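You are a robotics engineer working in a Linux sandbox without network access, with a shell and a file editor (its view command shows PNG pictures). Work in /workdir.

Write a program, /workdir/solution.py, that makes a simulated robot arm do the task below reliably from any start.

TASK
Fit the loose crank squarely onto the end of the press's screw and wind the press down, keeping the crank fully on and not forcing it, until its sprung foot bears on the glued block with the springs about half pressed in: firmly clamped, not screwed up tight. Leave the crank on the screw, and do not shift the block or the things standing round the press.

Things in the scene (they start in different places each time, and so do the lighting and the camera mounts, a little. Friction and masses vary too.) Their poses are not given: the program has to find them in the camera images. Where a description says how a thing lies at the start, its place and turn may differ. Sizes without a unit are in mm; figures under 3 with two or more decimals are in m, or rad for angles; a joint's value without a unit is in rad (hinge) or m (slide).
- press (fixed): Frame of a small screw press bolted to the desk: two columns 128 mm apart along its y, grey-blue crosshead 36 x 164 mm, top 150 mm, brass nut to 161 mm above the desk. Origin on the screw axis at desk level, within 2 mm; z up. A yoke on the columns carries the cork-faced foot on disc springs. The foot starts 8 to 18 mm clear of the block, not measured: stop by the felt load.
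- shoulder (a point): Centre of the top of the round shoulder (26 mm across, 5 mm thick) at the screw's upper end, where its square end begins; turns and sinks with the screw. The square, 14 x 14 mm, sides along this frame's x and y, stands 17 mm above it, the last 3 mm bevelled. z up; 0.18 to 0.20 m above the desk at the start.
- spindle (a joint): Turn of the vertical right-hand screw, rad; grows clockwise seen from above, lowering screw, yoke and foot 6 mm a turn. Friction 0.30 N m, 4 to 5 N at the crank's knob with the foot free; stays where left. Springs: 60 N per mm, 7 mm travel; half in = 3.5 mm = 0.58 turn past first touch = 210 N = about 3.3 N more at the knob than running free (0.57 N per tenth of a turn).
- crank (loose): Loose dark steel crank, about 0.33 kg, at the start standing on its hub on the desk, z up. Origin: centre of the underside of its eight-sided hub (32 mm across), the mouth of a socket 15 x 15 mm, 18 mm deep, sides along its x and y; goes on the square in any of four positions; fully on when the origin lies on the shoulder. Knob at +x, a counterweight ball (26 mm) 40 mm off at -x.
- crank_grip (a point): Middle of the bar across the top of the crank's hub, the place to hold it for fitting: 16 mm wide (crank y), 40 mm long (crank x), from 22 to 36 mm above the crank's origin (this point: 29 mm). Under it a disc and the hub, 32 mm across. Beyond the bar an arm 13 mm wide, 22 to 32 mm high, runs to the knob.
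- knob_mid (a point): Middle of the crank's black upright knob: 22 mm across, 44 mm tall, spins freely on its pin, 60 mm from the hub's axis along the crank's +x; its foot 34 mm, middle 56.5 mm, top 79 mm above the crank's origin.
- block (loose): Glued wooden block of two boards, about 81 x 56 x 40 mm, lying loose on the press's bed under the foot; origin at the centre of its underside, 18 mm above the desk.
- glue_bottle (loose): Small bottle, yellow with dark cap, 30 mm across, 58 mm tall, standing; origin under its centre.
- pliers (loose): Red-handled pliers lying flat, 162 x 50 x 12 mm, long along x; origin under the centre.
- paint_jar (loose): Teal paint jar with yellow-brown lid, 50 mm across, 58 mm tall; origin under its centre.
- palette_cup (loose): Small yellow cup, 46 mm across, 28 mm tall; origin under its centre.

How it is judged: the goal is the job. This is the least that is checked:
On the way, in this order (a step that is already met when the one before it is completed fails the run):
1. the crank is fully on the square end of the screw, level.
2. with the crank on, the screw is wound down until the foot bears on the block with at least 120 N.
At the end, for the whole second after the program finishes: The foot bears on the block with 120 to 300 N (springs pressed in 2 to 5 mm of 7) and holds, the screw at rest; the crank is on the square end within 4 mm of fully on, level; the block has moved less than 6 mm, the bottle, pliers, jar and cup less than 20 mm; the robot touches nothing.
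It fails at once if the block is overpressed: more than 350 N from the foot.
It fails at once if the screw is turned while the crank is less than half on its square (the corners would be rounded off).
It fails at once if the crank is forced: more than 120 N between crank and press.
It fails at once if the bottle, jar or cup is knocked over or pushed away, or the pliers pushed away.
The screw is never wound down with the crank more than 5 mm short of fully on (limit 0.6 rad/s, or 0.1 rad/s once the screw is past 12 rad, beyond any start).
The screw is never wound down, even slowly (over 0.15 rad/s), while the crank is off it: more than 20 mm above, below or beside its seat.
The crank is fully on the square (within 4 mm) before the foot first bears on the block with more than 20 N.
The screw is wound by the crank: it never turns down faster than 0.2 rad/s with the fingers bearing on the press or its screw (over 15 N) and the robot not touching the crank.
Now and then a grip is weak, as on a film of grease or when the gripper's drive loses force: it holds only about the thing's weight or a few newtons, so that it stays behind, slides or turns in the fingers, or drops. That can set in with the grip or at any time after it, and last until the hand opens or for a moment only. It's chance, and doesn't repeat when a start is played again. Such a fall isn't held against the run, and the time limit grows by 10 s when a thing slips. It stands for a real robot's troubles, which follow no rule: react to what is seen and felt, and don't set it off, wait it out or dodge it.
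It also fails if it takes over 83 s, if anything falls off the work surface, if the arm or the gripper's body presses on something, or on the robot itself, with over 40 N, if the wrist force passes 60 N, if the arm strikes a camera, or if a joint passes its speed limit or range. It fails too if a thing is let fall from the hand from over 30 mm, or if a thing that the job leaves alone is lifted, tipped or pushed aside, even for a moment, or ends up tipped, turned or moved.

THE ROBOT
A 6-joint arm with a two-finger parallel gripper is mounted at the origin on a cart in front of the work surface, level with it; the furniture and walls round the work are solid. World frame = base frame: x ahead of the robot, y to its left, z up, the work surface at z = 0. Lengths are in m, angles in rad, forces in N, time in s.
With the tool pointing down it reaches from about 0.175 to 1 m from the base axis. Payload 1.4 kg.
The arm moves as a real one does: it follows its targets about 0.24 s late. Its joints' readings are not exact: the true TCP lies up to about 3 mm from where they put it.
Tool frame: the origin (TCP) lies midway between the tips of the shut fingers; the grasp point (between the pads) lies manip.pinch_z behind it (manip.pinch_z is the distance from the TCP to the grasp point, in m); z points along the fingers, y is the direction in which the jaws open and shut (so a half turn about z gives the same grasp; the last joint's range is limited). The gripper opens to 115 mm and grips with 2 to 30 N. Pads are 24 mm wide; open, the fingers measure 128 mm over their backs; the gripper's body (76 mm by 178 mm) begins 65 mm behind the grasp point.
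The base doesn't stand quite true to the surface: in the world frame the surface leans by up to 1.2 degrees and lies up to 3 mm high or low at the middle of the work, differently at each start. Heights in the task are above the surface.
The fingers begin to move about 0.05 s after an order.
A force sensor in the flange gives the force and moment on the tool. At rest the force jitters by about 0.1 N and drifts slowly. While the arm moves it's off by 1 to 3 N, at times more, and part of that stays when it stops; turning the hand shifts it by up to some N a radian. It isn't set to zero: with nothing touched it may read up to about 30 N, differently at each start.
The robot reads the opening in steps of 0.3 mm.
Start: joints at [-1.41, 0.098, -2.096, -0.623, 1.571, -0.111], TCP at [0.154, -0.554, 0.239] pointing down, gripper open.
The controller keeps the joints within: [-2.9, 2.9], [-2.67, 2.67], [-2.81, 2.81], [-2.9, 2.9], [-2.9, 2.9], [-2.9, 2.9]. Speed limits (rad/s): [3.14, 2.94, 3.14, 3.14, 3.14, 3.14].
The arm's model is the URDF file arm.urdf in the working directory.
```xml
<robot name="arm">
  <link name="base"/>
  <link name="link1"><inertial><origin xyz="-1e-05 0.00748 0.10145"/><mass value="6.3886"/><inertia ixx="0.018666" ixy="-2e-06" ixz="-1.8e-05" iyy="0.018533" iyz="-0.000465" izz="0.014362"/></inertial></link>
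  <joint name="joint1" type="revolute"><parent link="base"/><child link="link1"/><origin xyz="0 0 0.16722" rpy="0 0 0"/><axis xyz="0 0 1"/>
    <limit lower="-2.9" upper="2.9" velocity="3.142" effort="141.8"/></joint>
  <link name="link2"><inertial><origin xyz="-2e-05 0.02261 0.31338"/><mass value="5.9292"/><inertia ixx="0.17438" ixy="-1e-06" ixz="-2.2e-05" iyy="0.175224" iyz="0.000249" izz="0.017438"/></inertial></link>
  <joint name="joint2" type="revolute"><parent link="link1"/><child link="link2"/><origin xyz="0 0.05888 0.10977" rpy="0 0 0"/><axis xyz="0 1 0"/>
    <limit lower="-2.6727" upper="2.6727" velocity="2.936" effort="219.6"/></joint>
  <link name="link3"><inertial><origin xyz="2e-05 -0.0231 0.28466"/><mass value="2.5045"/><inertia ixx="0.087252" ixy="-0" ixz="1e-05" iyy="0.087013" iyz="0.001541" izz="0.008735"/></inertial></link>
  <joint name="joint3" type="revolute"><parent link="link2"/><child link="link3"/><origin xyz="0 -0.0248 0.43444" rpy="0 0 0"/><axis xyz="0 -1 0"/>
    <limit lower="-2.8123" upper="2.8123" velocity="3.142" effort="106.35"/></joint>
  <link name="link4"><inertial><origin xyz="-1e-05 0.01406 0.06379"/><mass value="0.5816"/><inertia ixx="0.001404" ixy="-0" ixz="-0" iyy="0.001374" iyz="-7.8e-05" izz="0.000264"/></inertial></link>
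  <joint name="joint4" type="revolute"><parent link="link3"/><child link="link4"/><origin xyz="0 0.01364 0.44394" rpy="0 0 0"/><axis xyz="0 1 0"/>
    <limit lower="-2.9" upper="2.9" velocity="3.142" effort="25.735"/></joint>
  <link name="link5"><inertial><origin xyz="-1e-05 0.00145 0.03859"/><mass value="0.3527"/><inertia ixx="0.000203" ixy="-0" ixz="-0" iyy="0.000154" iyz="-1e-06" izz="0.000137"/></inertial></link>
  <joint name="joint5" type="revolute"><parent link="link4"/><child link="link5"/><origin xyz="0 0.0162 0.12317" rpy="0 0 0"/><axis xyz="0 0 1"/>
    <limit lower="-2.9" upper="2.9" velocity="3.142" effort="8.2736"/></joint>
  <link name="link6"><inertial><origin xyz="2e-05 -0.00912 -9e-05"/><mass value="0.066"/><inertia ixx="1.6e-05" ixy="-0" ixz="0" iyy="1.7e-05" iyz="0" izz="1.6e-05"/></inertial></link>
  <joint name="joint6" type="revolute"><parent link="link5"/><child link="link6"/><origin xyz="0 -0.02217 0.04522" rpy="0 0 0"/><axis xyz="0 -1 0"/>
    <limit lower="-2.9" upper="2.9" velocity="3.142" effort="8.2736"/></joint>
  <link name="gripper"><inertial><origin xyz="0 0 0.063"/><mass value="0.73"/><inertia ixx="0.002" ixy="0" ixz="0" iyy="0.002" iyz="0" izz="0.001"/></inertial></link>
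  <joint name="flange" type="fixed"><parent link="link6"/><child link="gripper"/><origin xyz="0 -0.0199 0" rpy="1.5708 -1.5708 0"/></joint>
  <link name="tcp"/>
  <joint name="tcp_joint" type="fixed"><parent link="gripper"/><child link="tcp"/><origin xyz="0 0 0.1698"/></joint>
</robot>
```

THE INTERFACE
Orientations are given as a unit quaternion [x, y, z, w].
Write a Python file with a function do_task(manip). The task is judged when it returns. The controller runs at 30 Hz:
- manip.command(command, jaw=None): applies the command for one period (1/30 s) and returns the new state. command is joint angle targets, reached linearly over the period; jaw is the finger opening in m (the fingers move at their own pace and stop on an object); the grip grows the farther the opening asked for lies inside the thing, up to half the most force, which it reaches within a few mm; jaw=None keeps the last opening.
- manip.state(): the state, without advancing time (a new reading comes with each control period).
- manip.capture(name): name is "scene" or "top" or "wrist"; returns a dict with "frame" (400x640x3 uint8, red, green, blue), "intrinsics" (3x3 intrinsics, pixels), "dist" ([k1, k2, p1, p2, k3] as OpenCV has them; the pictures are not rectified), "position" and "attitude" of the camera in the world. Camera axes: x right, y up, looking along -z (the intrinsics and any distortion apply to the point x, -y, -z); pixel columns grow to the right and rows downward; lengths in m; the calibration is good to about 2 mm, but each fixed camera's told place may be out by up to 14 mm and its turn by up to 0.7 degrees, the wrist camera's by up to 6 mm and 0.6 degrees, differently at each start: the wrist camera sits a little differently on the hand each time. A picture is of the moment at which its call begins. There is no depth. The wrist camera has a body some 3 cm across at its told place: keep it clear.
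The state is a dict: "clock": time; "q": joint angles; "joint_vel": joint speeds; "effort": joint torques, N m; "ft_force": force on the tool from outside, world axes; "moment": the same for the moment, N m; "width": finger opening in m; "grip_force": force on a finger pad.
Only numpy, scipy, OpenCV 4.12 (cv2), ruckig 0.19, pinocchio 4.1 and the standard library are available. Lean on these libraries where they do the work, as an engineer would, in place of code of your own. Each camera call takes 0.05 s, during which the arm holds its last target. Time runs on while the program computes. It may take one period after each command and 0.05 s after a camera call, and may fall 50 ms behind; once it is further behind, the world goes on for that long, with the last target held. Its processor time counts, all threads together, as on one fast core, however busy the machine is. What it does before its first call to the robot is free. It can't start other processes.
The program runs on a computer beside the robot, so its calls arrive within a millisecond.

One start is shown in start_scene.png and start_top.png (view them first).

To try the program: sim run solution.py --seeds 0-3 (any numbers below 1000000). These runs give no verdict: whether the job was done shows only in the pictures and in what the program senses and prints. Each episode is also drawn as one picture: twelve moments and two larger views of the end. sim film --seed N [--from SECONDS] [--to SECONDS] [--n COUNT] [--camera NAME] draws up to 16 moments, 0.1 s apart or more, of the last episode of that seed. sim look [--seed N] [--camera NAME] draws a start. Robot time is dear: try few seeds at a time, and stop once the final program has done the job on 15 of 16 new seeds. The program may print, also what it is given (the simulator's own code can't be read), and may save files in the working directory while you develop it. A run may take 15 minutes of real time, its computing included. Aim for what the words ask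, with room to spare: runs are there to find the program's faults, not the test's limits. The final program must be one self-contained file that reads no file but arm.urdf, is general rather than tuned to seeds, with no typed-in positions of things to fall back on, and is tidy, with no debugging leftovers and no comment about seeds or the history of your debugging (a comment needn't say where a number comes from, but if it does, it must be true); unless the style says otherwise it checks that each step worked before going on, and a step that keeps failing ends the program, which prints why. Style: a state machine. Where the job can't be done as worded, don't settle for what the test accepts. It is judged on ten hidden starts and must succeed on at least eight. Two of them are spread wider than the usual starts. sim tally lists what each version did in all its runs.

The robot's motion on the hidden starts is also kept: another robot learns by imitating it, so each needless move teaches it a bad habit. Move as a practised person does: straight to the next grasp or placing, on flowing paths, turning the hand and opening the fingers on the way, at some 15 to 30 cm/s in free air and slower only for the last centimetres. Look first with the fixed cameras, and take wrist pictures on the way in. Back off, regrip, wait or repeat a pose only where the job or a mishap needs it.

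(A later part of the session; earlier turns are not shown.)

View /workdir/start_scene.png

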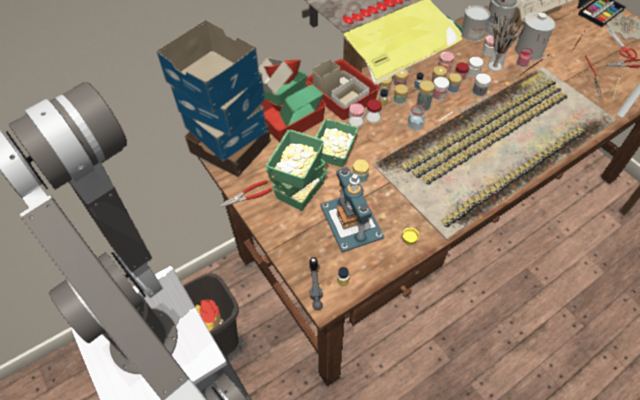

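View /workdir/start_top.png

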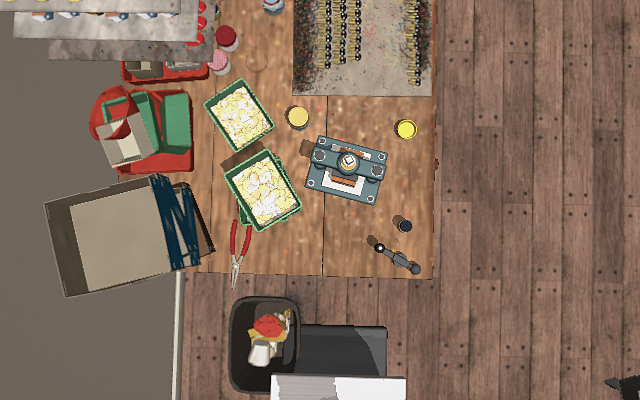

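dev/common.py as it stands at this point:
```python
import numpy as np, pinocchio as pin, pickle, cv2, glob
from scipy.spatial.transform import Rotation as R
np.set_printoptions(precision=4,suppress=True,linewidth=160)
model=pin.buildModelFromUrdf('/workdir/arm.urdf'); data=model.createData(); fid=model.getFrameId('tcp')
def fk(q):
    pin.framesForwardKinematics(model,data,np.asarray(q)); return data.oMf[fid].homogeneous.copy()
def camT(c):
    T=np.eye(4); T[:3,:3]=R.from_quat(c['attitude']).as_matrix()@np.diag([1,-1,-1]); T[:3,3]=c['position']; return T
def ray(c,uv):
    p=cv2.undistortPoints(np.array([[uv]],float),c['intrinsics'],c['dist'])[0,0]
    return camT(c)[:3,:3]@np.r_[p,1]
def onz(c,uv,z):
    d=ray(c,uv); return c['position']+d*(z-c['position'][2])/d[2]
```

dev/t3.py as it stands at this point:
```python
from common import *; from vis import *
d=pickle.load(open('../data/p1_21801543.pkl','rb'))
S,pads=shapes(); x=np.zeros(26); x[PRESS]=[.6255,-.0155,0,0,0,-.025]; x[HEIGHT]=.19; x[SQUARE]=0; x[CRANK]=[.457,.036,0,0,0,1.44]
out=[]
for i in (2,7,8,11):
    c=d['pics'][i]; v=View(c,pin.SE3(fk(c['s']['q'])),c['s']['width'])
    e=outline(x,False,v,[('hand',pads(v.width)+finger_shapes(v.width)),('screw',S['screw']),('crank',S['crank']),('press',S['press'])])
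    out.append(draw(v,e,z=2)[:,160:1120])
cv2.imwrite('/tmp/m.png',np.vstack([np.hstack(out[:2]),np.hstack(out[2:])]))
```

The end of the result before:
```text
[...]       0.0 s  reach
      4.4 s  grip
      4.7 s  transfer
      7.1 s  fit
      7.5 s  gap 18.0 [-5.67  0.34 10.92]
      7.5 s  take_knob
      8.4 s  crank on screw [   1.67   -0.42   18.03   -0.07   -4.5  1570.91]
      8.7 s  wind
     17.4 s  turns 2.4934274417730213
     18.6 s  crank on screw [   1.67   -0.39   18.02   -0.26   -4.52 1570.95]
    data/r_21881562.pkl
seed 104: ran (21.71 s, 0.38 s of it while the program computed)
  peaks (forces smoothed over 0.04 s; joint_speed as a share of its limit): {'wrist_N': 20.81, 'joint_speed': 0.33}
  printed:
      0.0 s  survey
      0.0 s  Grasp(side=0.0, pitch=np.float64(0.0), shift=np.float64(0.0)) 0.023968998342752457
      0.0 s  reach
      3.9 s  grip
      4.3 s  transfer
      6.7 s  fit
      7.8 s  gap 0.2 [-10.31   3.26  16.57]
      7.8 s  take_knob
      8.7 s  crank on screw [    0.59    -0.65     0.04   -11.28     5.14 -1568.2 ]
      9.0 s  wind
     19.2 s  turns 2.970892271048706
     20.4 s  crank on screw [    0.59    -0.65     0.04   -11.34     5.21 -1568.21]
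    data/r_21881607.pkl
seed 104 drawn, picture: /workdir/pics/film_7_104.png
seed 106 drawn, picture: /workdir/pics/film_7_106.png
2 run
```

```bash
cd /workdir/dev; cat > an.py <<'E'
from common import *; import os,sys
os.chdir('/workdir'); exec(open('solution.py').read())
def load(k): return pickle.load(open(glob.glob(f'data/r_*{k}.pkl')[0],'rb'))
def arr(d):
    L=d['log']; A={k:np.array([s[k] for s in L]) for k in ('clock','q','cmd','ft_force','moment','width','grip_force','effort','joint_vel')}
    A['p']=np.array([pose_of(forward(q)*FLIP) for q in A['q']]); A['pc']=np.array([pose_of(forward(q)*FLIP) for q in A['cmd']]); return A
COL=[(0,0,220),(0,150,0),(220,0,0),(0,0,0),(200,0,200),(0,160,200),(150,150,150)]
def plot(x,ys,title='',w=900,h=230,lim=None):
    im=np.full((h,w,3),255,np.uint8); ys=np.atleast_2d(np.array(ys,float)); lo,hi=lim or (np.nanmin(ys),np.nanmax(ys)+1e-9)
    X=lambda v:50+(v-np.min(x))/(np.ptp(x)+1e-9)*(w-60); Y=lambda v:h-20-(v-lo)/(hi-lo)*(h-40)
    def ticks(a,b,n):
        s=10**np.floor(np.log10((b-a)/n)); s*=[k for k in(1,2,5,10) if (b-a)/(s*k)<=n][0]; return np.arange(np.ceil(a/s)*s,b,s)
    for v in ticks(lo,hi,8): cv2.line(im,(50,int(Y(v))),(w,int(Y(v))),(225,)*3); cv2.putText(im,'%g'%round(v,4),(2,int(Y(v))+4),0,.4,(0,0,0))
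    for v in ticks(np.min(x),np.max(x),16): cv2.line(im,(int(X(v)),20),(int(X(v)),h-20),(225,)*3); cv2.putText(im,'%g'%round(v,4),(int(X(v))-8,h-5),0,.4,(0,0,0))
    for y,c in zip(ys,COL):
        ok=np.isfinite(y); cv2.polylines(im,[(np.c_[X(np.array(x)[ok]),np.clip(Y(y[ok]),0,h)]*16).astype(np.int32)],False,c,1,cv2.LINE_AA,4)
    cv2.putText(im,title,(55,14),0,.5,(0,0,0)); return im
def overlay(d,u,z=2,crop=None):
    c=d['pics'][u['pic']]; v=View(c,forward(c['s']['q']),c['s']['width']) if c['name']=='wrist' else View(c)
    T=Tracker(); T.x=u['x']; T.held=u['held']
    sc={'hand':hand_shape(v.width,'hand' in u['things'])} if v.tool is not None else {}
    sc.update({t:SHAPES[t] for t in (('crank','screw','press') if T.held or T.x[16]>.1 else ('screw','press','crank'))})
    e=T.outline(v,sc,T.x); im=cv2.resize(c['frame'][...,::-1],None,fx=z,fy=z,interpolation=cv2.INTER_CUBIC)
    if len(e.thing):
        off,ok=T.measure(v,e,2)
        for p,k in zip(e.pixels,ok&(abs(off)<1)): cv2.circle(im,tuple(((p+.5)*z-.5).round().astype(int)),1,(0,255,0) if k else (0,0,255),-1)
    cv2.putText(im,'%.2f'%c['s']['clock'],(int(130*z),25),0,.8,(255,255,255),2); return im
def updates(d):
    for i,u in enumerate(d['upd']):
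        x=u['x']; print(i,'%.2f'%d['pics'][u['pic']]['s']['clock'],'%.3f'%u['cpu'],{str(k)[0]:round(float(v),2) for k,v in u['support'].items()},'M',(x[:6]*1e3).round(1),'P',(x[6:11]*1e3).round(1),'h %.1f sq %.1f'%(x[12]*1e3,np.degrees(x[13])),'C',(x[14:19]*1e3).round(1),'%.1f'%np.degrees(x[19]))
def grid(ims,n):
    ims=list(ims)+[ims[0]*0]*(-len(ims)%n); cv2.imwrite('/tmp/m.png',np.vstack([np.hstack(ims[i:i+n]) for i in range(0,len(ims),n)]))
np.set_printoptions(precision=2,suppress=True,linewidth=220)
E
python - <<'E'
from an import *
for k,t0,t1 in (('1562',6.6,8),('1607',6.5,8.2)):
    d=load(k); updates(d); A=arr(d)
    for i in np.where((A['clock']>t0)&(A['clock']<t1))[0]: print('%.2f'%A['clock'][i],A['p'][i]*1e3,(A['pc'][i]-A['p'][i])[:3]*1e3,A['ft_force'][i],A['moment'][i],'%.1f %.1f'%(A['width'][i]*1e3,A['grip_force'][i]))
d=load('1562'); grid([overlay(d,d['upd'][i])[:,160:1120] for i in (5,-7,-6,-4)],2)
E
```

View /tmp/m.png

```text
0 0.00 0.035 {'h': 0.64} M [-1.1  2.4  0.2 -2.   1.4 -0.1] P [0. 0. 0. 0. 0.] h 190.0 sq 0.0 C [0. 0. 0. 0. 0.] 0.0
1 0.05 0.016 {'p': 0.9, 'c': 1.0} M [-1.1  2.4  0.2 -2.   1.4 -0.1] P [619.2 -28.3  -0.2   6.2  -8.5] h 190.0 sq 0.0 C [450.2  23.7  -0.5   2.7  -1.9] 82.7
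2 2.65 0.020 {'p': 0.83, 'c': 1.0} M [-1.6  2.5  0.2 -0.4  4.  -2.1] P [629.5 -19.9   4.8   9.  -13. ] h 190.0 sq 0.0 C [460.2  32.9   1.4   3.8  -6. ] 82.2
3 2.93 0.020 {'p': 0.86, 'c': 0.99} M [-2.1  2.3  0.2 -1.2  6.3 -3.1] P [629.1 -19.1   4.5   8.1 -16.6] h 190.0 sq 0.0 C [459.5  33.5   1.1   3.7  -8.6] 82.6
4 3.22 0.016 {'p': 0.82, 'c': 0.99} M [-2.4  2.1  0.3 -2.8  7.7 -4.5] P [629.  -18.2   4.4   9.6 -17.9] h 190.0 sq 0.0 C [459.   33.7   2.2   1.9 -10.8] 82.7
5 3.50 0.016 {'p': 0.98, 'c': 0.96} M [-2.5  1.9  0.3 -3.7  8.  -4.7] P [628.9 -17.8   4.3  10.7 -17.7] h 190.0 sq 0.0 C [458.9  34.    2.2   2.4 -11.2] 82.7
6 3.78 0.020 {'p': 0.91, 'c': 0.99} M [-2.5  1.9  0.3 -3.8  8.6 -4.6] P [628.8 -17.7   4.2  10.9 -17. ] h 190.0 sq 0.0 C [458.7  34.    2.3   2.8 -10.9] 82.7
7 4.77 0.012 {'c': 1.0} M [-2.6  1.9  0.3 -3.9  8.6 -4.9] P [628.8 -17.6   4.1  11.  -17.1] h 190.0 sq 0.0 C [  0.5   0.2 -24.1  -0.8  -2.4] 179.9
8 5.05 0.012 {'c': 1.0} M [-2.6  1.9  0.4 -3.9  8.5 -5.1] P [628.9 -17.6   4.1  11.  -17.2] h 190.0 sq 0.0 C [  0.6   0.2 -23.7  -0.7  -4.2] 179.9
9 5.33 0.016 {'c': 1.0} M [-2.6  1.9  0.4 -3.9  8.5 -5.2] P [628.9 -17.6   4.1  11.  -17.3] h 190.0 sq 0.0 C [  0.7   0.2 -23.5  -0.7  -6.2] 179.9
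10 5.62 0.016 {'c': 1.0} M [-2.6  1.9  0.4 -3.9  8.5 -5.3] P [628.9 -17.6   4.1  11.  -17.3] h 190.0 sq 0.0 C [  0.7   0.2 -23.4  -0.8  -7.4] 179.9
11 5.83 0.020 {'p': 0.83, 'c': 1.0} M [-2.6  1.9  0.4 -3.9  8.6 -5.3] P [628.9 -17.5   4.2  10.9 -18. ] h 190.0 sq 0.0 C [  0.7   0.2 -23.3  -0.9  -7.8] 179.9
12 6.05 0.024 {'s': 0.74, 'p': 0.85, 'c': 0.97} M [-2.6  1.9  0.4 -3.8  8.7 -5.4] P [628.9 -17.5   4.3  10.9 -18.2] h 190.6 sq -1.3 C [  0.7   0.2 -23.3  -1.   -8.3] 179.9
13 6.27 0.024 {'s': 0.78, 'p': 0.87, 'c': 0.95} M [-2.6  1.9  0.4 -3.7  8.5 -5.7] P [628.9 -17.4   4.3  10.7 -18.2] h 190.6 sq -1.1 C [  0.8   0.2 -23.3  -0.9  -8.2] 179.9
14 6.48 0.024 {'s': 0.82, 'p': 0.9, 'c': 0.54} M [-2.6  1.9  0.4 -3.7  8.3 -5.7] P [628.9 -17.5   4.3  10.5 -18. ] h 190.6 sq -1.1 C [  0.9   0.2 -23.3  -0.8  -7.7] 179.9
15 6.70 0.024 {'s': 0.73, 'p': 0.93, 'c': 0.53} M [-2.6  1.9  0.4 -3.6  8.  -5.8] P [628.9 -17.5   4.2  10.3 -17.6] h 190.6 sq -1.2 C [  1.    0.2 -23.3  -0.7  -7.3] 179.9
16 7.12 0.016 {'p': 0.9, 'c': 0.68} M [-2.6  1.9  0.5 -3.5  7.9 -5.9] P [628.9 -17.5   4.2  10.2 -17.5] h 190.6 sq -1.2 C [  1.2   0.1 -23.4  -0.2  -5.7] 179.8
17 7.67 0.020 {'p': 0.91, 'c': 0.47} M [-2.5  1.9  0.5 -3.5  7.9 -5.9] P [628.9 -17.5   4.2  10.1 -17.4] h 190.6 sq -1.2 C [626.9 -20.  212.8   9.8 -21.8] 88.8
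18 7.88 0.020 {'p': 0.9, 'c': 0.48} M [-2.5  1.9  0.5 -3.5  7.8 -6. ] P [628.8 -17.5   4.2  10.  -17.3] h 190.6 sq -1.2 C [626.9 -20.  212.8   9.8 -21.8] 88.8
19 18.60 0.020 {'p': 0.88, 'c': 0.06} M [-2.5  1.9  0.5 -3.6  7.8 -5.9] P [628.8 -17.5   4.3  10.2 -17.3] h 190.6 sq -1.2 C [626.9 -20.  212.8   9.8 -21.8] 88.8
6.63 [  587.7     -7.82   261.26    15.29   -17.65 -1617.86] [ 39.41 -12.64  -1.15] [ 2.31 -1.84 -1.54] [-0.04 -0.06 -0.05] 15.8 15.0
6.67 [  593.46    -9.68   261.09    15.8    -17.63 -1613.07] [ 34.94 -11.18  -1.35] [ 0.96 -3.19 -1.92] [-0.03 -0.03 -0.02] 15.8 15.0
6.70 [  598.99   -11.49   260.85    16.32   -17.39 -1608.42] [29.81 -9.46 -2.33] [ 1.5  -2.71 -2.12] [-0.03 -0.03 -0.04] 15.8 15.0
6.78 [  611.71   -15.63   260.35    17.16   -17.84 -1598.9 ] [16.23 -4.85 -5.65] [ 3.25 -2.26 -0.9 ] [-0.04 -0.09 -0.04] 15.8 15.0
6.82 [  615.78   -16.94   260.06    17.41   -18.28 -1596.07] [ 10.58  -2.96 -11.04] [ 2.84 -1.6  -0.81] [-0.04 -0.09 -0.02] 15.8 15.0
6.85 [  618.97   -17.95   259.6     17.58   -18.4  -1593.82] [  6.07  -1.4  -15.86] [ 2.52 -2.37 -0.96] [-0.05 -0.11 -0.03] 15.8 15.0
6.88 [  621.21   -18.66   258.71    17.74   -18.19 -1592.19] [  3.37  -0.48 -17.95] [ 2.01 -2.4  -1.15] [-0.06 -0.07 -0.02] 15.8 15.0
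6.92 [  622.81   -19.09   257.42    17.69   -18.9  -1591.01] [  1.77   0.01 -18.99] [ 1.89 -2.12 -0.55] [-0.04 -0.07 -0.03] 15.8 15.0
6.95 [  623.76   -19.28   255.54    17.58   -19.94 -1590.18] [  0.85   0.24 -18.59] [ 2.33 -2.01 -1.44] [-0.04 -0.05 -0.04] 15.8 15.0
6.98 [  624.19   -19.33   253.2     17.51   -20.5  -1589.64] [  0.43   0.31 -16.71] [ 2.6  -2.29 -1.07] [-0.03 -0.06 -0.03] 15.8 15.0
7.02 [  624.12   -19.33   250.38    17.57   -20.07 -1589.39] [  0.46   0.24 -13.14] [ 2.   -1.87 -1.66] [-0.02 -0.03 -0.02] 15.8 15.0
7.05 [  623.75   -19.27   247.35    17.75   -18.79 -1589.26] [ 0.82  0.16 -8.95] [ 1.74 -2.28 -2.35] [-0.02 -0.02 -0.02] 15.8 15.0
7.08 [  623.26   -19.21   244.45    17.99   -17.1  -1589.24] [ 1.28  0.1  -5.05] [ 1.06 -2.11 -1.83] [-0.01  0.   -0.02] 15.8 15.0
7.12 [  622.85   -19.14   241.99    18.23   -15.44 -1589.22] [ 1.69  0.02 -1.97] [ 1.76 -2.46 -1.76] [-0.01  0.01 -0.03] 15.8 15.0
7.20 [  622.71   -19.13   239.02    18.43   -13.94 -1589.21] [ 2.83  0.24 -2.71] [ 0.69 -1.75 -2.31] [-0.    0.02 -0.02] 15.8 15.0
7.23 [  622.99   -19.16   238.96    18.33   -14.74 -1589.2 ] [ 2.83  0.32 -3.49] [ 1.47 -1.86 -1.44] [-0.01 -0.01 -0.02] 15.8 15.0
7.27 [  623.33   -19.21   239.12    18.15   -16.02 -1589.19] [ 2.6   0.43 -4.48] [ 1.31 -1.73 -1.68] [-0.01  0.01 -0.03] 15.8 15.0
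7.30 [  623.81   -19.27   239.3     17.89   -17.82 -1589.16] [ 2.16  0.57 -5.5 ] [ 1.11 -1.55 -1.06] [-0.01  0.02 -0.02] 15.8 15.0
7.33 [  624.34   -19.36   239.27    17.39   -19.56 -1589.08] [ 1.58  0.74 -6.3 ] [ 1.27 -1.63 -1.3 ] [-0.02 -0.   -0.02] 15.8 15.0
7.37 [  624.8    -19.38   238.93    17.     -20.78 -1588.92] [ 1.    0.87 -6.79] [ 1.29 -1.31 -0.98] [-0.02 -0.01 -0.02] 15.8 15.0
7.40 [  625.19   -19.35   238.32    16.68   -21.37 -1588.69] [ 0.46  0.93 -7.02] [ 1.6  -1.51 -1.5 ] [-0.03 -0.01 -0.02] 15.8 15.0
7.43 [  625.52   -19.28   237.54    16.44   -21.49 -1588.43] [-0.03  0.92 -7.07] [ 1.57 -1.42 -1.15] [-0.02  0.01 -0.02] 15.8 15.0
7.47 [  625.8    -19.25   236.74    16.01   -21.36 -1588.18] [-0.47  0.92 -7.11] [-1.83 -1.89  3.39] [-0.    0.8  -0.01] 15.8 15.1
7.50 [  626.25   -19.23   236.27    15.51   -22.11 -1587.91] [-1.1   0.95 -7.47] [-4.3  -1.15  9.72] [ 0.03  1.37 -0.02] 15.8 15.3
7.53 [  626.28   -19.16   235.35    15.22   -21.65 -1587.85] [-0.03 -0.07  0.92] [-2.99 -1.46  0.15] [-0.07  1.12 -0.03] 15.8 15.1
7.57 [  625.93   -18.99   234.04    15.53   -19.69 -1587.76] [ 0.32 -0.24  2.24] [ 1.19 -1.29  0.35] [ 0.03  0.01 -0.03] 16.4 0.0
7.60 [  625.97   -18.89   233.25    15.59   -19.89 -1587.65] [ 0.28 -0.34  3.03] [ 1.34 -2.04  0.99] [ 0.    0.01 -0.04] 19.2 0.0
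7.63 [  626.03   -18.88   232.92    15.57   -20.01 -1587.62] [ 0.22 -0.35  3.35] [ 1.58 -2.27  1.38] [-0.   -0.01 -0.04] 23.2 0.0
7.67 [  626.05   -18.88   232.95    15.57   -20.06 -1587.62] [ 0.21 -0.01  3.44] [ 1.53 -1.97  1.43] [-0.   -0.01 -0.03] 27.8 0.0
7.75 [  626.13   -18.88   233.53    15.5    -20.6  -1587.6 ] [0.15 2.08 3.57] [ 1.89 -1.58  1.19] [ 0.01 -0.01 -0.03] 37.6 0.0
7.78 [  626.15   -18.87   233.96    15.54   -20.73 -1587.6 ] [0.2  6.56 4.69] [ 2.02 -2.07  0.81] [-0.01 -0.01 -0.03] 38.7 0.0
7.82 [  626.19   -18.84   234.45    15.51   -20.96 -1587.82] [ 0.27 13.83  6.71] [ 2.46 -1.99  1.12] [-0.02 -0.02 -0.05] 39.3 0.0
7.85 [  626.23   -18.48   234.99    15.47   -21.15 -1588.37] [ 0.32 19.53  8.24] [ 1.39 -2.57  1.1 ] [-0.05 -0.01 -0.04] 39.6 0.0
7.88 [  626.24   -17.46   235.62    15.5    -21.05 -1589.12] [ 0.41 24.91  9.81] [ 1.93 -2.49  1.37] [-0.05 -0.01 -0.05] 39.9 0.0
7.97 [  626.22   -11.09   238.04    15.1    -19.89 -1589.86] [ 0.57 28.08 10.66] [ 1.17 -1.96  0.75] [-0.04 -0.   -0.03] 39.9 0.0
0 0.00 0.040 {'h': 0.98} M [ 1.6 -2.   2.9 -0.7 -2.2 -1.3] P [0. 0. 0. 0. 0.] h 190.0 sq 0.0 C [0. 0. 0. 0. 0.] 0.0
1 0.05 0.020 {'p': 0.84, 'c': 1.0} M [ 1.6 -2.   2.9 -0.7 -2.2 -1.3] P [601.7 -89.6  -1.    4.5  13. ] h 190.0 sq 0.0 C [422.7 -91.3   0.1  -0.1   4. ] -40.5
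2 2.24 0.024 {'p': 0.88, 'c': 0.93} M [ 1.5 -2.1  2.9 -1.5 -1.6 -1.9] P [610.2 -96.9  -2.4   1.4   9.1] h 190.0 sq 55.0 C [430.4 -96.7  -0.4   0.3   3.9] -40.8
3 2.52 0.020 {'p': 0.89, 'c': 0.98} M [ 1.5 -2.2  2.9 -2.1 -1.7 -2. ] P [610.3 -96.5  -2.4   1.3   8.8] h 190.0 sq 55.0 C [430.4 -96.2  -0.6   0.7   4.8] -40.9
4 2.81 0.016 {'p': 0.88, 'c': 0.98} M [ 1.5 -2.4  3.  -3.2 -2.  -2.3] P [610.1 -96.1  -2.2   2.2   9.2] h 190.0 sq 55.0 C [430.2 -95.6  -0.7   2.5   5.6] -40.9
5 3.09 0.015 {'p': 0.98, 'c': 0.93} M [ 1.6 -2.6  3.  -4.3 -2.3 -2.4] P [610.  -95.7  -2.2   3.4   9.6] h 190.0 sq 55.0 C [430.  -95.2  -0.7   3.4   6.4] -40.8
6 3.38 0.016 {'p': 0.9, 'c': 0.96} M [ 1.6 -2.7  3.1 -5.4 -2.7 -2.4] P [609.8 -95.4  -2.3   4.6  10.1] h 190.0 sq 55.0 C [430.  -94.9  -0.9   3.3   7.1] -40.8
7 4.33 0.012 {'c': 0.91} M [ 1.6 -2.7  3.1 -5.4 -2.9 -2.4] P [609.8 -95.4  -2.2   4.7   9.9] h 190.0 sq 55.0 C [ -0.3  -0.1 -25.2  -4.6   1.2] -0.0
8 4.61 0.016 {'c': 0.88} M [ 1.6 -2.7  3.1 -5.4 -2.9 -2.4] P [609.8 -95.4  -2.2   4.7   9.9] h 190.0 sq 55.0 C [ -0.3  -0.1 -25.2  -6.    0.9] -0.1
9 4.89 0.016 {'c': 0.87} M [ 1.6 -2.7  3.1 -5.4 -2.9 -2.4] P [609.8 -95.4  -2.2   4.7   9.9] h 190.0 sq 55.0 C [ -0.3  -0.2 -25.3  -6.5   0.7] -0.1
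10 5.17 0.016 {'c': 0.76} M [ 1.6 -2.7  3.1 -5.4 -2.9 -2.4] P [609.8 -95.4  -2.2   4.7   9.9] h 190.0 sq 55.0 C [ -0.3  -0.2 -25.3  -7.1   0.6] -0.1
11 5.39 0.016 {'p': 0.91, 'c': 0.84} M [ 1.6 -2.7  3.1 -5.4 -3.  -2.4] P [609.8 -95.4  -2.2   4.5   9.9] h 190.0 sq 55.0 C [ -0.3  -0.2 -25.3  -7.7   0.2] -0.1
12 5.61 0.024 {'p': 0.84, 'c': 0.84, 's': 0.82} M [ 1.7 -2.7  3.1 -5.5 -3.1 -2.4] P [609.8 -95.4  -2.1   4.9  10.1] h 191.7 sq 54.5 C [ -0.3  -0.2 -25.3  -8.2   0.1] -0.1
13 5.83 0.024 {'p': 0.88, 'c': 0.82, 's': 0.83} M [ 1.7 -2.7  3.1 -5.4 -3.2 -2.4] P [609.8 -95.4  -1.8   5.1   9.6] h 191.7 sq 54.2 C [ -0.3  -0.1 -25.3  -8.3  -0.2] -0.2
14 6.04 0.027 {'p': 0.93, 'c': 0.87, 's': 0.8} M [ 1.7 -2.7  3.1 -5.2 -3.2 -2.6] P [609.9 -95.4  -1.7   5.2   8.8] h 191.8 sq 54.5 C [ -0.3  -0.1 -25.4  -8.   -0. ] -0.1
15 6.26 0.023 {'p': 0.95, 'c': 0.81} M [ 1.6 -2.7  3.1 -5.2 -3.  -2.9] P [609.9 -95.3  -1.6   5.3   8.4] h 191.8 sq 54.5 C [ -0.3  -0.1 -25.4  -8.   -0. ] -0.1
16 6.71 0.020 {'p': 0.93, 'c': 0.77} M [ 1.6 -2.7  3.1 -5.1 -3.  -3.1] P [609.9 -95.2  -1.5   5.4   8.1] h 191.8 sq 54.5 C [ -0.3  -0.1 -25.4  -7.5  -0.1] -0.1
17 7.92 0.020 {'p': 0.9, 'c': 0.79} M [ 1.6 -2.7  3.1 -5.4 -2.9 -3.2] P [609.9 -95.1  -1.5   5.7   8. ] h 191.8 sq 54.5 C [612.3 -96.  190.3  -5.8   1. ] -35.4
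18 8.14 0.024 {'p': 0.93, 'c': 0.7} M [ 1.6 -2.8  3.1 -5.5 -2.9 -3.3] P [609.9 -95.1  -1.5   5.8   7.9] h 191.9 sq 54.5 C [612.3 -96.1 190.4  -4.9   1.7] -35.4
19 20.36 0.024 {'p': 0.84, 'c': 0.09} M [ 1.6 -2.8  3.1 -5.5 -2.7 -3.4] P [609.9 -95.   -1.5   5.8   7.9] h 191.9 sq 54.5 C [612.3 -96.1 190.4  -5.    1.7] -35.4
6.51 [ 610.32  -97.99  253.91   11.73    4.72 -621.67] [  1.76   1.24 -18.02] [ 1.47 -5.97  5.07] [-0.02  0.05  0.11] 15.8 15.0
6.54 [ 611.21  -97.85  251.86   11.56    3.89 -620.82] [  0.86   1.11 -17.43] [ 1.28 -5.65  5.09] [-0.02  0.09  0.11] 15.8 15.0
6.58 [ 611.52  -97.66  249.42   11.52    3.6  -620.24] [  0.57   0.9  -15.5 ] [ 1.76 -6.31  5.36] [-0.03  0.1   0.11] 15.8 15.0
6.61 [ 611.37  -97.42  246.63   11.7     4.08 -619.84] [  0.73   0.65 -11.97] [ 1.68 -6.11  5.54] [-0.01  0.12  0.12] 15.8 15.0
6.64 [ 610.97  -97.18  243.77   11.99    5.07 -619.6 ] [ 1.14  0.41 -7.94] [ 1.49 -6.27  4.35] [-0.02  0.12  0.12] 15.8 15.0
6.67 [ 610.52  -96.95  241.09   12.37    6.34 -619.4 ] [ 1.6   0.17 -4.27] [ 0.67 -5.51  3.85] [-0.01  0.15  0.13] 15.8 15.0
6.71 [ 610.15  -96.76  238.89   12.71    7.54 -619.24] [ 1.97 -0.02 -1.45] [ 1.56 -5.03  4.08] [-0.01  0.16  0.11] 15.8 15.0
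6.79 [ 610.18  -96.62  236.4    12.93    8.25 -618.96] [ 2.74 -0.1  -2.67] [ 1.32 -5.57  3.76] [-0.01  0.16  0.12] 15.8 15.0
6.83 [ 610.47  -96.64  236.39   12.71    7.4  -618.86] [ 2.61 -0.13 -3.5 ] [ 1.2  -5.81  4.45] [-0.02  0.16  0.1 ] 15.8 15.0
6.86 [ 610.83  -96.68  236.58   12.38    6.12 -618.77] [ 2.29 -0.08 -4.51] [ 0.76 -5.5   4.47] [-0.01  0.16  0.12] 15.8 15.0
6.89 [ 611.32  -96.74  236.76   11.88    4.3  -618.65] [ 1.77 -0.   -5.53] [ 0.97 -5.72  4.54] [-0.01  0.14  0.12] 15.8 15.0
6.92 [ 611.86  -96.79  236.74   11.4     2.48 -618.49] [ 1.12  0.08 -6.34] [ 1.31 -5.69  4.68] [-0.02  0.15  0.11] 15.8 15.0
6.96 [ 612.34  -96.85  236.45   11.03    1.14 -618.36] [ 0.44  0.17 -6.89] [ 1.39 -5.63  4.9 ] [-0.02  0.16  0.11] 15.8 15.0
6.99 [ 612.77  -96.88  235.94   10.8     0.3  -618.24] [-0.21  0.25 -7.21] [ 1.03 -6.18  4.63] [-0.02  0.14  0.12] 15.8 15.0
7.03 [ 613.09  -96.91  235.21   10.7    -0.03 -618.13] [-0.77  0.31 -7.31] [ 1.3  -6.07  4.7 ] [-0.02  0.14  0.12] 15.8 15.0
7.06 [ 613.23  -96.91  234.27   10.75    0.13 -618.08] [-1.14  0.35 -7.21] [ 0.4  -6.52  4.76] [-0.01  0.13  0.12] 15.8 15.0
7.09 [ 613.21  -96.88  233.17   10.92    0.73 -618.04] [-1.31  0.34 -6.94] [ 0.91 -6.31  4.55] [-0.02  0.13  0.11] 15.8 15.0
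7.12 [ 613.06  -96.81  231.99   11.14    1.59 -618.  ] [-1.29  0.29 -6.59] [ 1.43 -6.27  4.  ] [-0.02  0.14  0.12] 15.8 15.0
7.16 [ 612.83  -96.75  230.8    11.4     2.53 -618.02] [-0.58  0.14 -6.24] [ 1.38 -6.08  3.55] [-0.01  0.14  0.13] 15.8 15.0
7.19 [ 612.59  -96.69  229.69   11.58    3.33 -618.02] [-0.34  0.08 -5.96] [ 1.09 -6.14  3.9 ] [-0.06  0.19  0.13] 15.8 15.0
7.22 [ 612.38  -96.62  228.66   11.78    3.87 -618.01] [-0.13  0.01 -5.77] [ 1.4  -6.07  4.25] [0.   0.14 0.13] 15.8 15.0
7.26 [ 612.25  -96.59  227.73   11.84    4.18 -618.  ] [ 0.   -0.02 -5.67] [ 1.27 -5.75  4.3 ] [-0.01  0.14  0.11] 15.8 15.0
7.29 [ 612.2   -96.58  226.88   11.85    4.22 -618.01] [ 0.05 -0.03 -5.65] [ 0.89 -5.52  3.58] [-0.01  0.15  0.12] 15.8 15.0
7.33 [ 612.2   -96.58  226.08   11.83    4.16 -618.01] [ 0.06 -0.03 -5.68] [ 1.05 -5.34  4.05] [-0.01  0.15  0.12] 15.8 15.0
7.36 [ 612.23  -96.58  225.29   11.81    4.05 -618.02] [ 0.02 -0.03 -5.73] [ 1.53 -5.81  3.99] [-0.02  0.16  0.13] 15.8 15.0
7.39 [ 612.25  -96.59  224.49   11.79    3.98 -618.  ] [-0.   -0.02 -5.76] [ 1.37 -5.81  3.73] [-0.02  0.15  0.14] 15.8 15.0
7.42 [ 612.29  -96.59  223.68   11.78    3.92 -617.99] [-0.04 -0.02 -5.79] [ 1.08 -5.84  4.28] [-0.01  0.14  0.12] 15.8 15.0
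7.46 [ 612.31  -96.6   222.87   11.76    3.87 -618.01] [-0.06 -0.   -5.81] [ 1.48 -5.58  4.26] [-0.02  0.14  0.12] 15.8 15.0
7.49 [ 612.33  -96.61  222.04   11.76    3.86 -618.08] [-0.08  0.   -5.81] [ 1.64 -5.74  4.51] [-0.02  0.14  0.12] 15.8 15.0
7.53 [ 612.32  -96.6   221.18   11.77    3.9  -618.12] [-0.07 -0.   -5.78] [ 1.73 -5.66  4.18] [-0.02  0.13  0.11] 15.8 15.0
7.56 [ 612.31  -96.61  220.33   11.78    3.93 -618.14] [-0.06 -0.   -5.77] [ 1.58 -5.78  4.41] [-0.03  0.15  0.12] 15.8 15.0
7.59 [ 612.3   -96.6   219.47   11.8     3.98 -618.16] [-0.05 -0.01 -5.74] [ 2.06 -6.31  4.64] [-0.02  0.14  0.12] 15.8 15.0
7.62 [ 612.29  -96.6   218.62   11.8     4.01 -618.19] [-0.04 -0.01 -5.72] [ 1.44 -6.07  3.91] [-0.01  0.14  0.13] 15.8 15.0
7.66 [ 612.28  -96.59  217.76   11.81    4.05 -618.2 ] [-0.03 -0.01 -5.7 ] [ 1.61 -6.32  4.07] [-0.02  0.14  0.12] 15.8 15.0
7.69 [ 612.27  -96.59  216.92   11.82    4.06 -618.21] [-0.02 -0.02 -5.69] [ 1.44 -6.53  4.15] [-0.01  0.15  0.13] 15.8 15.0
7.72 [ 612.27  -96.59  216.09   11.81    4.05 -618.23] [-0.02 -0.02 -5.69] [ 1.87 -6.13  4.74] [-0.    0.17  0.12] 15.8 15.0
7.76 [ 612.68  -96.62  215.92   11.52    2.41 -618.17] [-0.43  0.02 -6.36] [-9.22 -2.76 21.3 ] [0.62 2.26 0.18] 15.8 15.0
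7.79 [ 612.97  -96.64  215.84   11.09    1.32 -618.07] [-0.28  0.02  0.08] [-15.77  -1.48  26.35] [0.78 3.5  0.14] 15.8 15.0
7.83 [ 613.25  -96.69  215.67   10.75    0.42 -617.98] [-0.57  0.06  0.25] [ 1.96 -5.19  7.41] [0.01 0.08 0.12] 16.6 0.0
7.86 [ 613.36  -96.7   215.24   10.59   -0.23 -617.96] [-0.68  0.08  0.67] [ 1.5  -5.34  7.32] [0.   0.14 0.12] 19.2 0.0
7.89 [ 613.3   -96.7   214.76   10.68    0.19 -617.97] [-0.62  0.07  1.16] [ 1.96 -5.4   7.03] [-0.02  0.15  0.12] 23.5 0.0
7.92 [ 613.24  -96.68  214.54   10.79    0.59 -617.98] [-0.27 -0.14  1.48] [ 1.9  -6.03  7.5 ] [-0.04  0.14  0.13] 28.1 0.0
8.01 [ 612.92  -96.6   214.28   11.18    2.08 -617.99] [ 1.69 -1.    2.62] [ 1.8  -5.93  7.48] [-0.02  0.12  0.12] 37.6 0.0
8.04 [ 612.72  -96.54  214.12   11.45    3.02 -617.98] [ 5.58 -3.53  4.2 ] [ 2.01 -6.2   7.56] [-0.02  0.14  0.14] 38.7 0.0
8.07 [ 612.59  -96.51  214.03   11.67    3.84 -617.99] [11.73 -7.71  6.51] [ 1.67 -6.01  7.26] [-0.02  0.14  0.12] 39.3 0.0
8.11 [ 612.69  -96.53  214.22   11.83    4.45 -617.99] [ 16.62 -11.14   8.14] [ 1.17 -6.17  6.95] [-0.02  0.16  0.12] 39.6 0.0
8.14 [ 613.29  -96.76  214.89   11.93    4.75 -617.63] [ 21.3  -14.57   9.39] [ 1.35 -5.83  7.52] [0.   0.16 0.12] 39.9 0.0
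```

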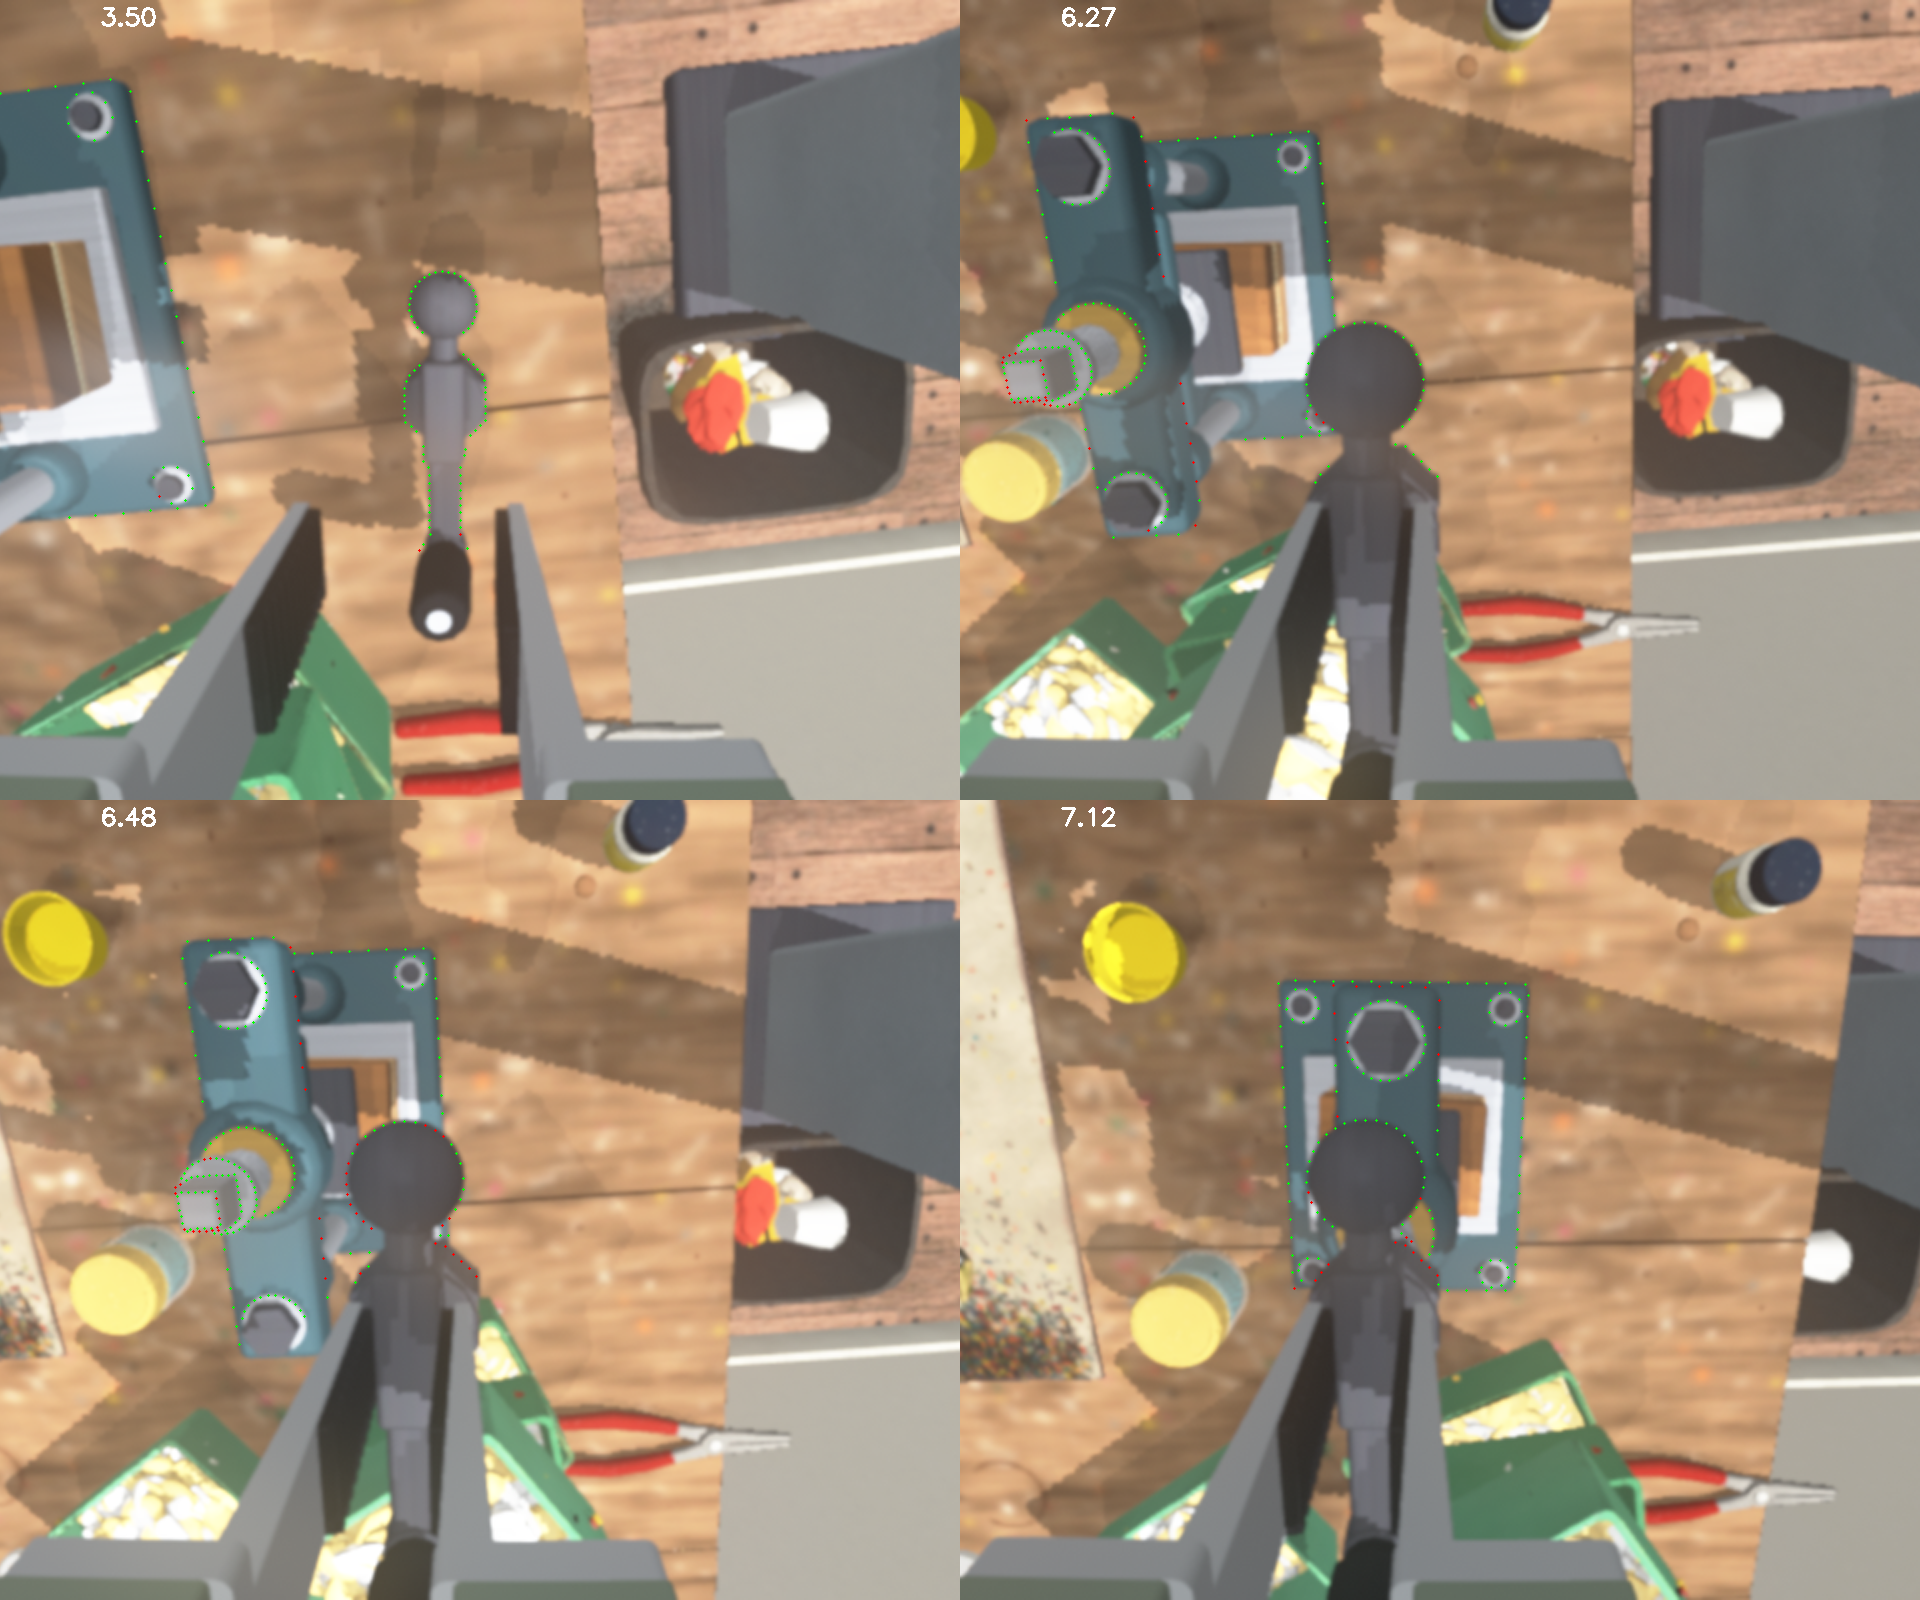

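```bash
cd /workdir/dev; cat >> an.py <<'E'
def windplot(d,t0=None,t1=None):
    A=arr(d); N=dict((b,a) for a,b in d['notes']); t0=t0 or N['wind']; t=A['clock']
    m=(t>t0)&(A['grip_force']>1); i0=np.where(m)[0][0]
    x=[u for u in d['upd'] if d['pics'][u['pic']]['s']['clock']<t0][-1]['x']; T=Tracker(); T.x=x; S=T.placement('screw')
    P=carry(S.inverse(),A['p'][m,:3]); a=np.unwrap(np.arctan2(P[:,1],P[:,0])); tn=(a[0]-a)/TURN
    iz=np.where((t<t0)&(A['grip_force']<.1))[0][-3:]
    F=(A['ft_force'][m]-A['ft_force'][iz].mean(0))@S.rotation; M=(A['moment'][m]-A['moment'][iz].mean(0))@S.rotation
    c,s=np.cos(a),np.sin(a); rot=lambda V:(V[:,0]*c+V[:,1]*s,-V[:,0]*s+V[:,1]*c)
    fr,ft=rot(F); mr,mt=rot(M)
    return np.vstack([plot(tn,[ft,fr,F[:,2]],'Ft Fr Fz'),plot(tn,[mr/.16,-mt/.16,M[:,2]*10],'Mr/.16 -Mt/.16 Mz*10'),plot(tn,[(np.hypot(P[:,0],P[:,1])-.06)*1e3,(P[:,2]+tn*.006-.043)*1e3,A['width'][m]*1e3-22,A['grip_force'][m]-15],'dr dz dwidth dgrip')])
E
python - <<'E'
from an import *
grid([windplot(load(k)) for k in ('1562','1607')],2)
E
```

View /tmp/m.png

View /workdir/pics/film_7_106.png

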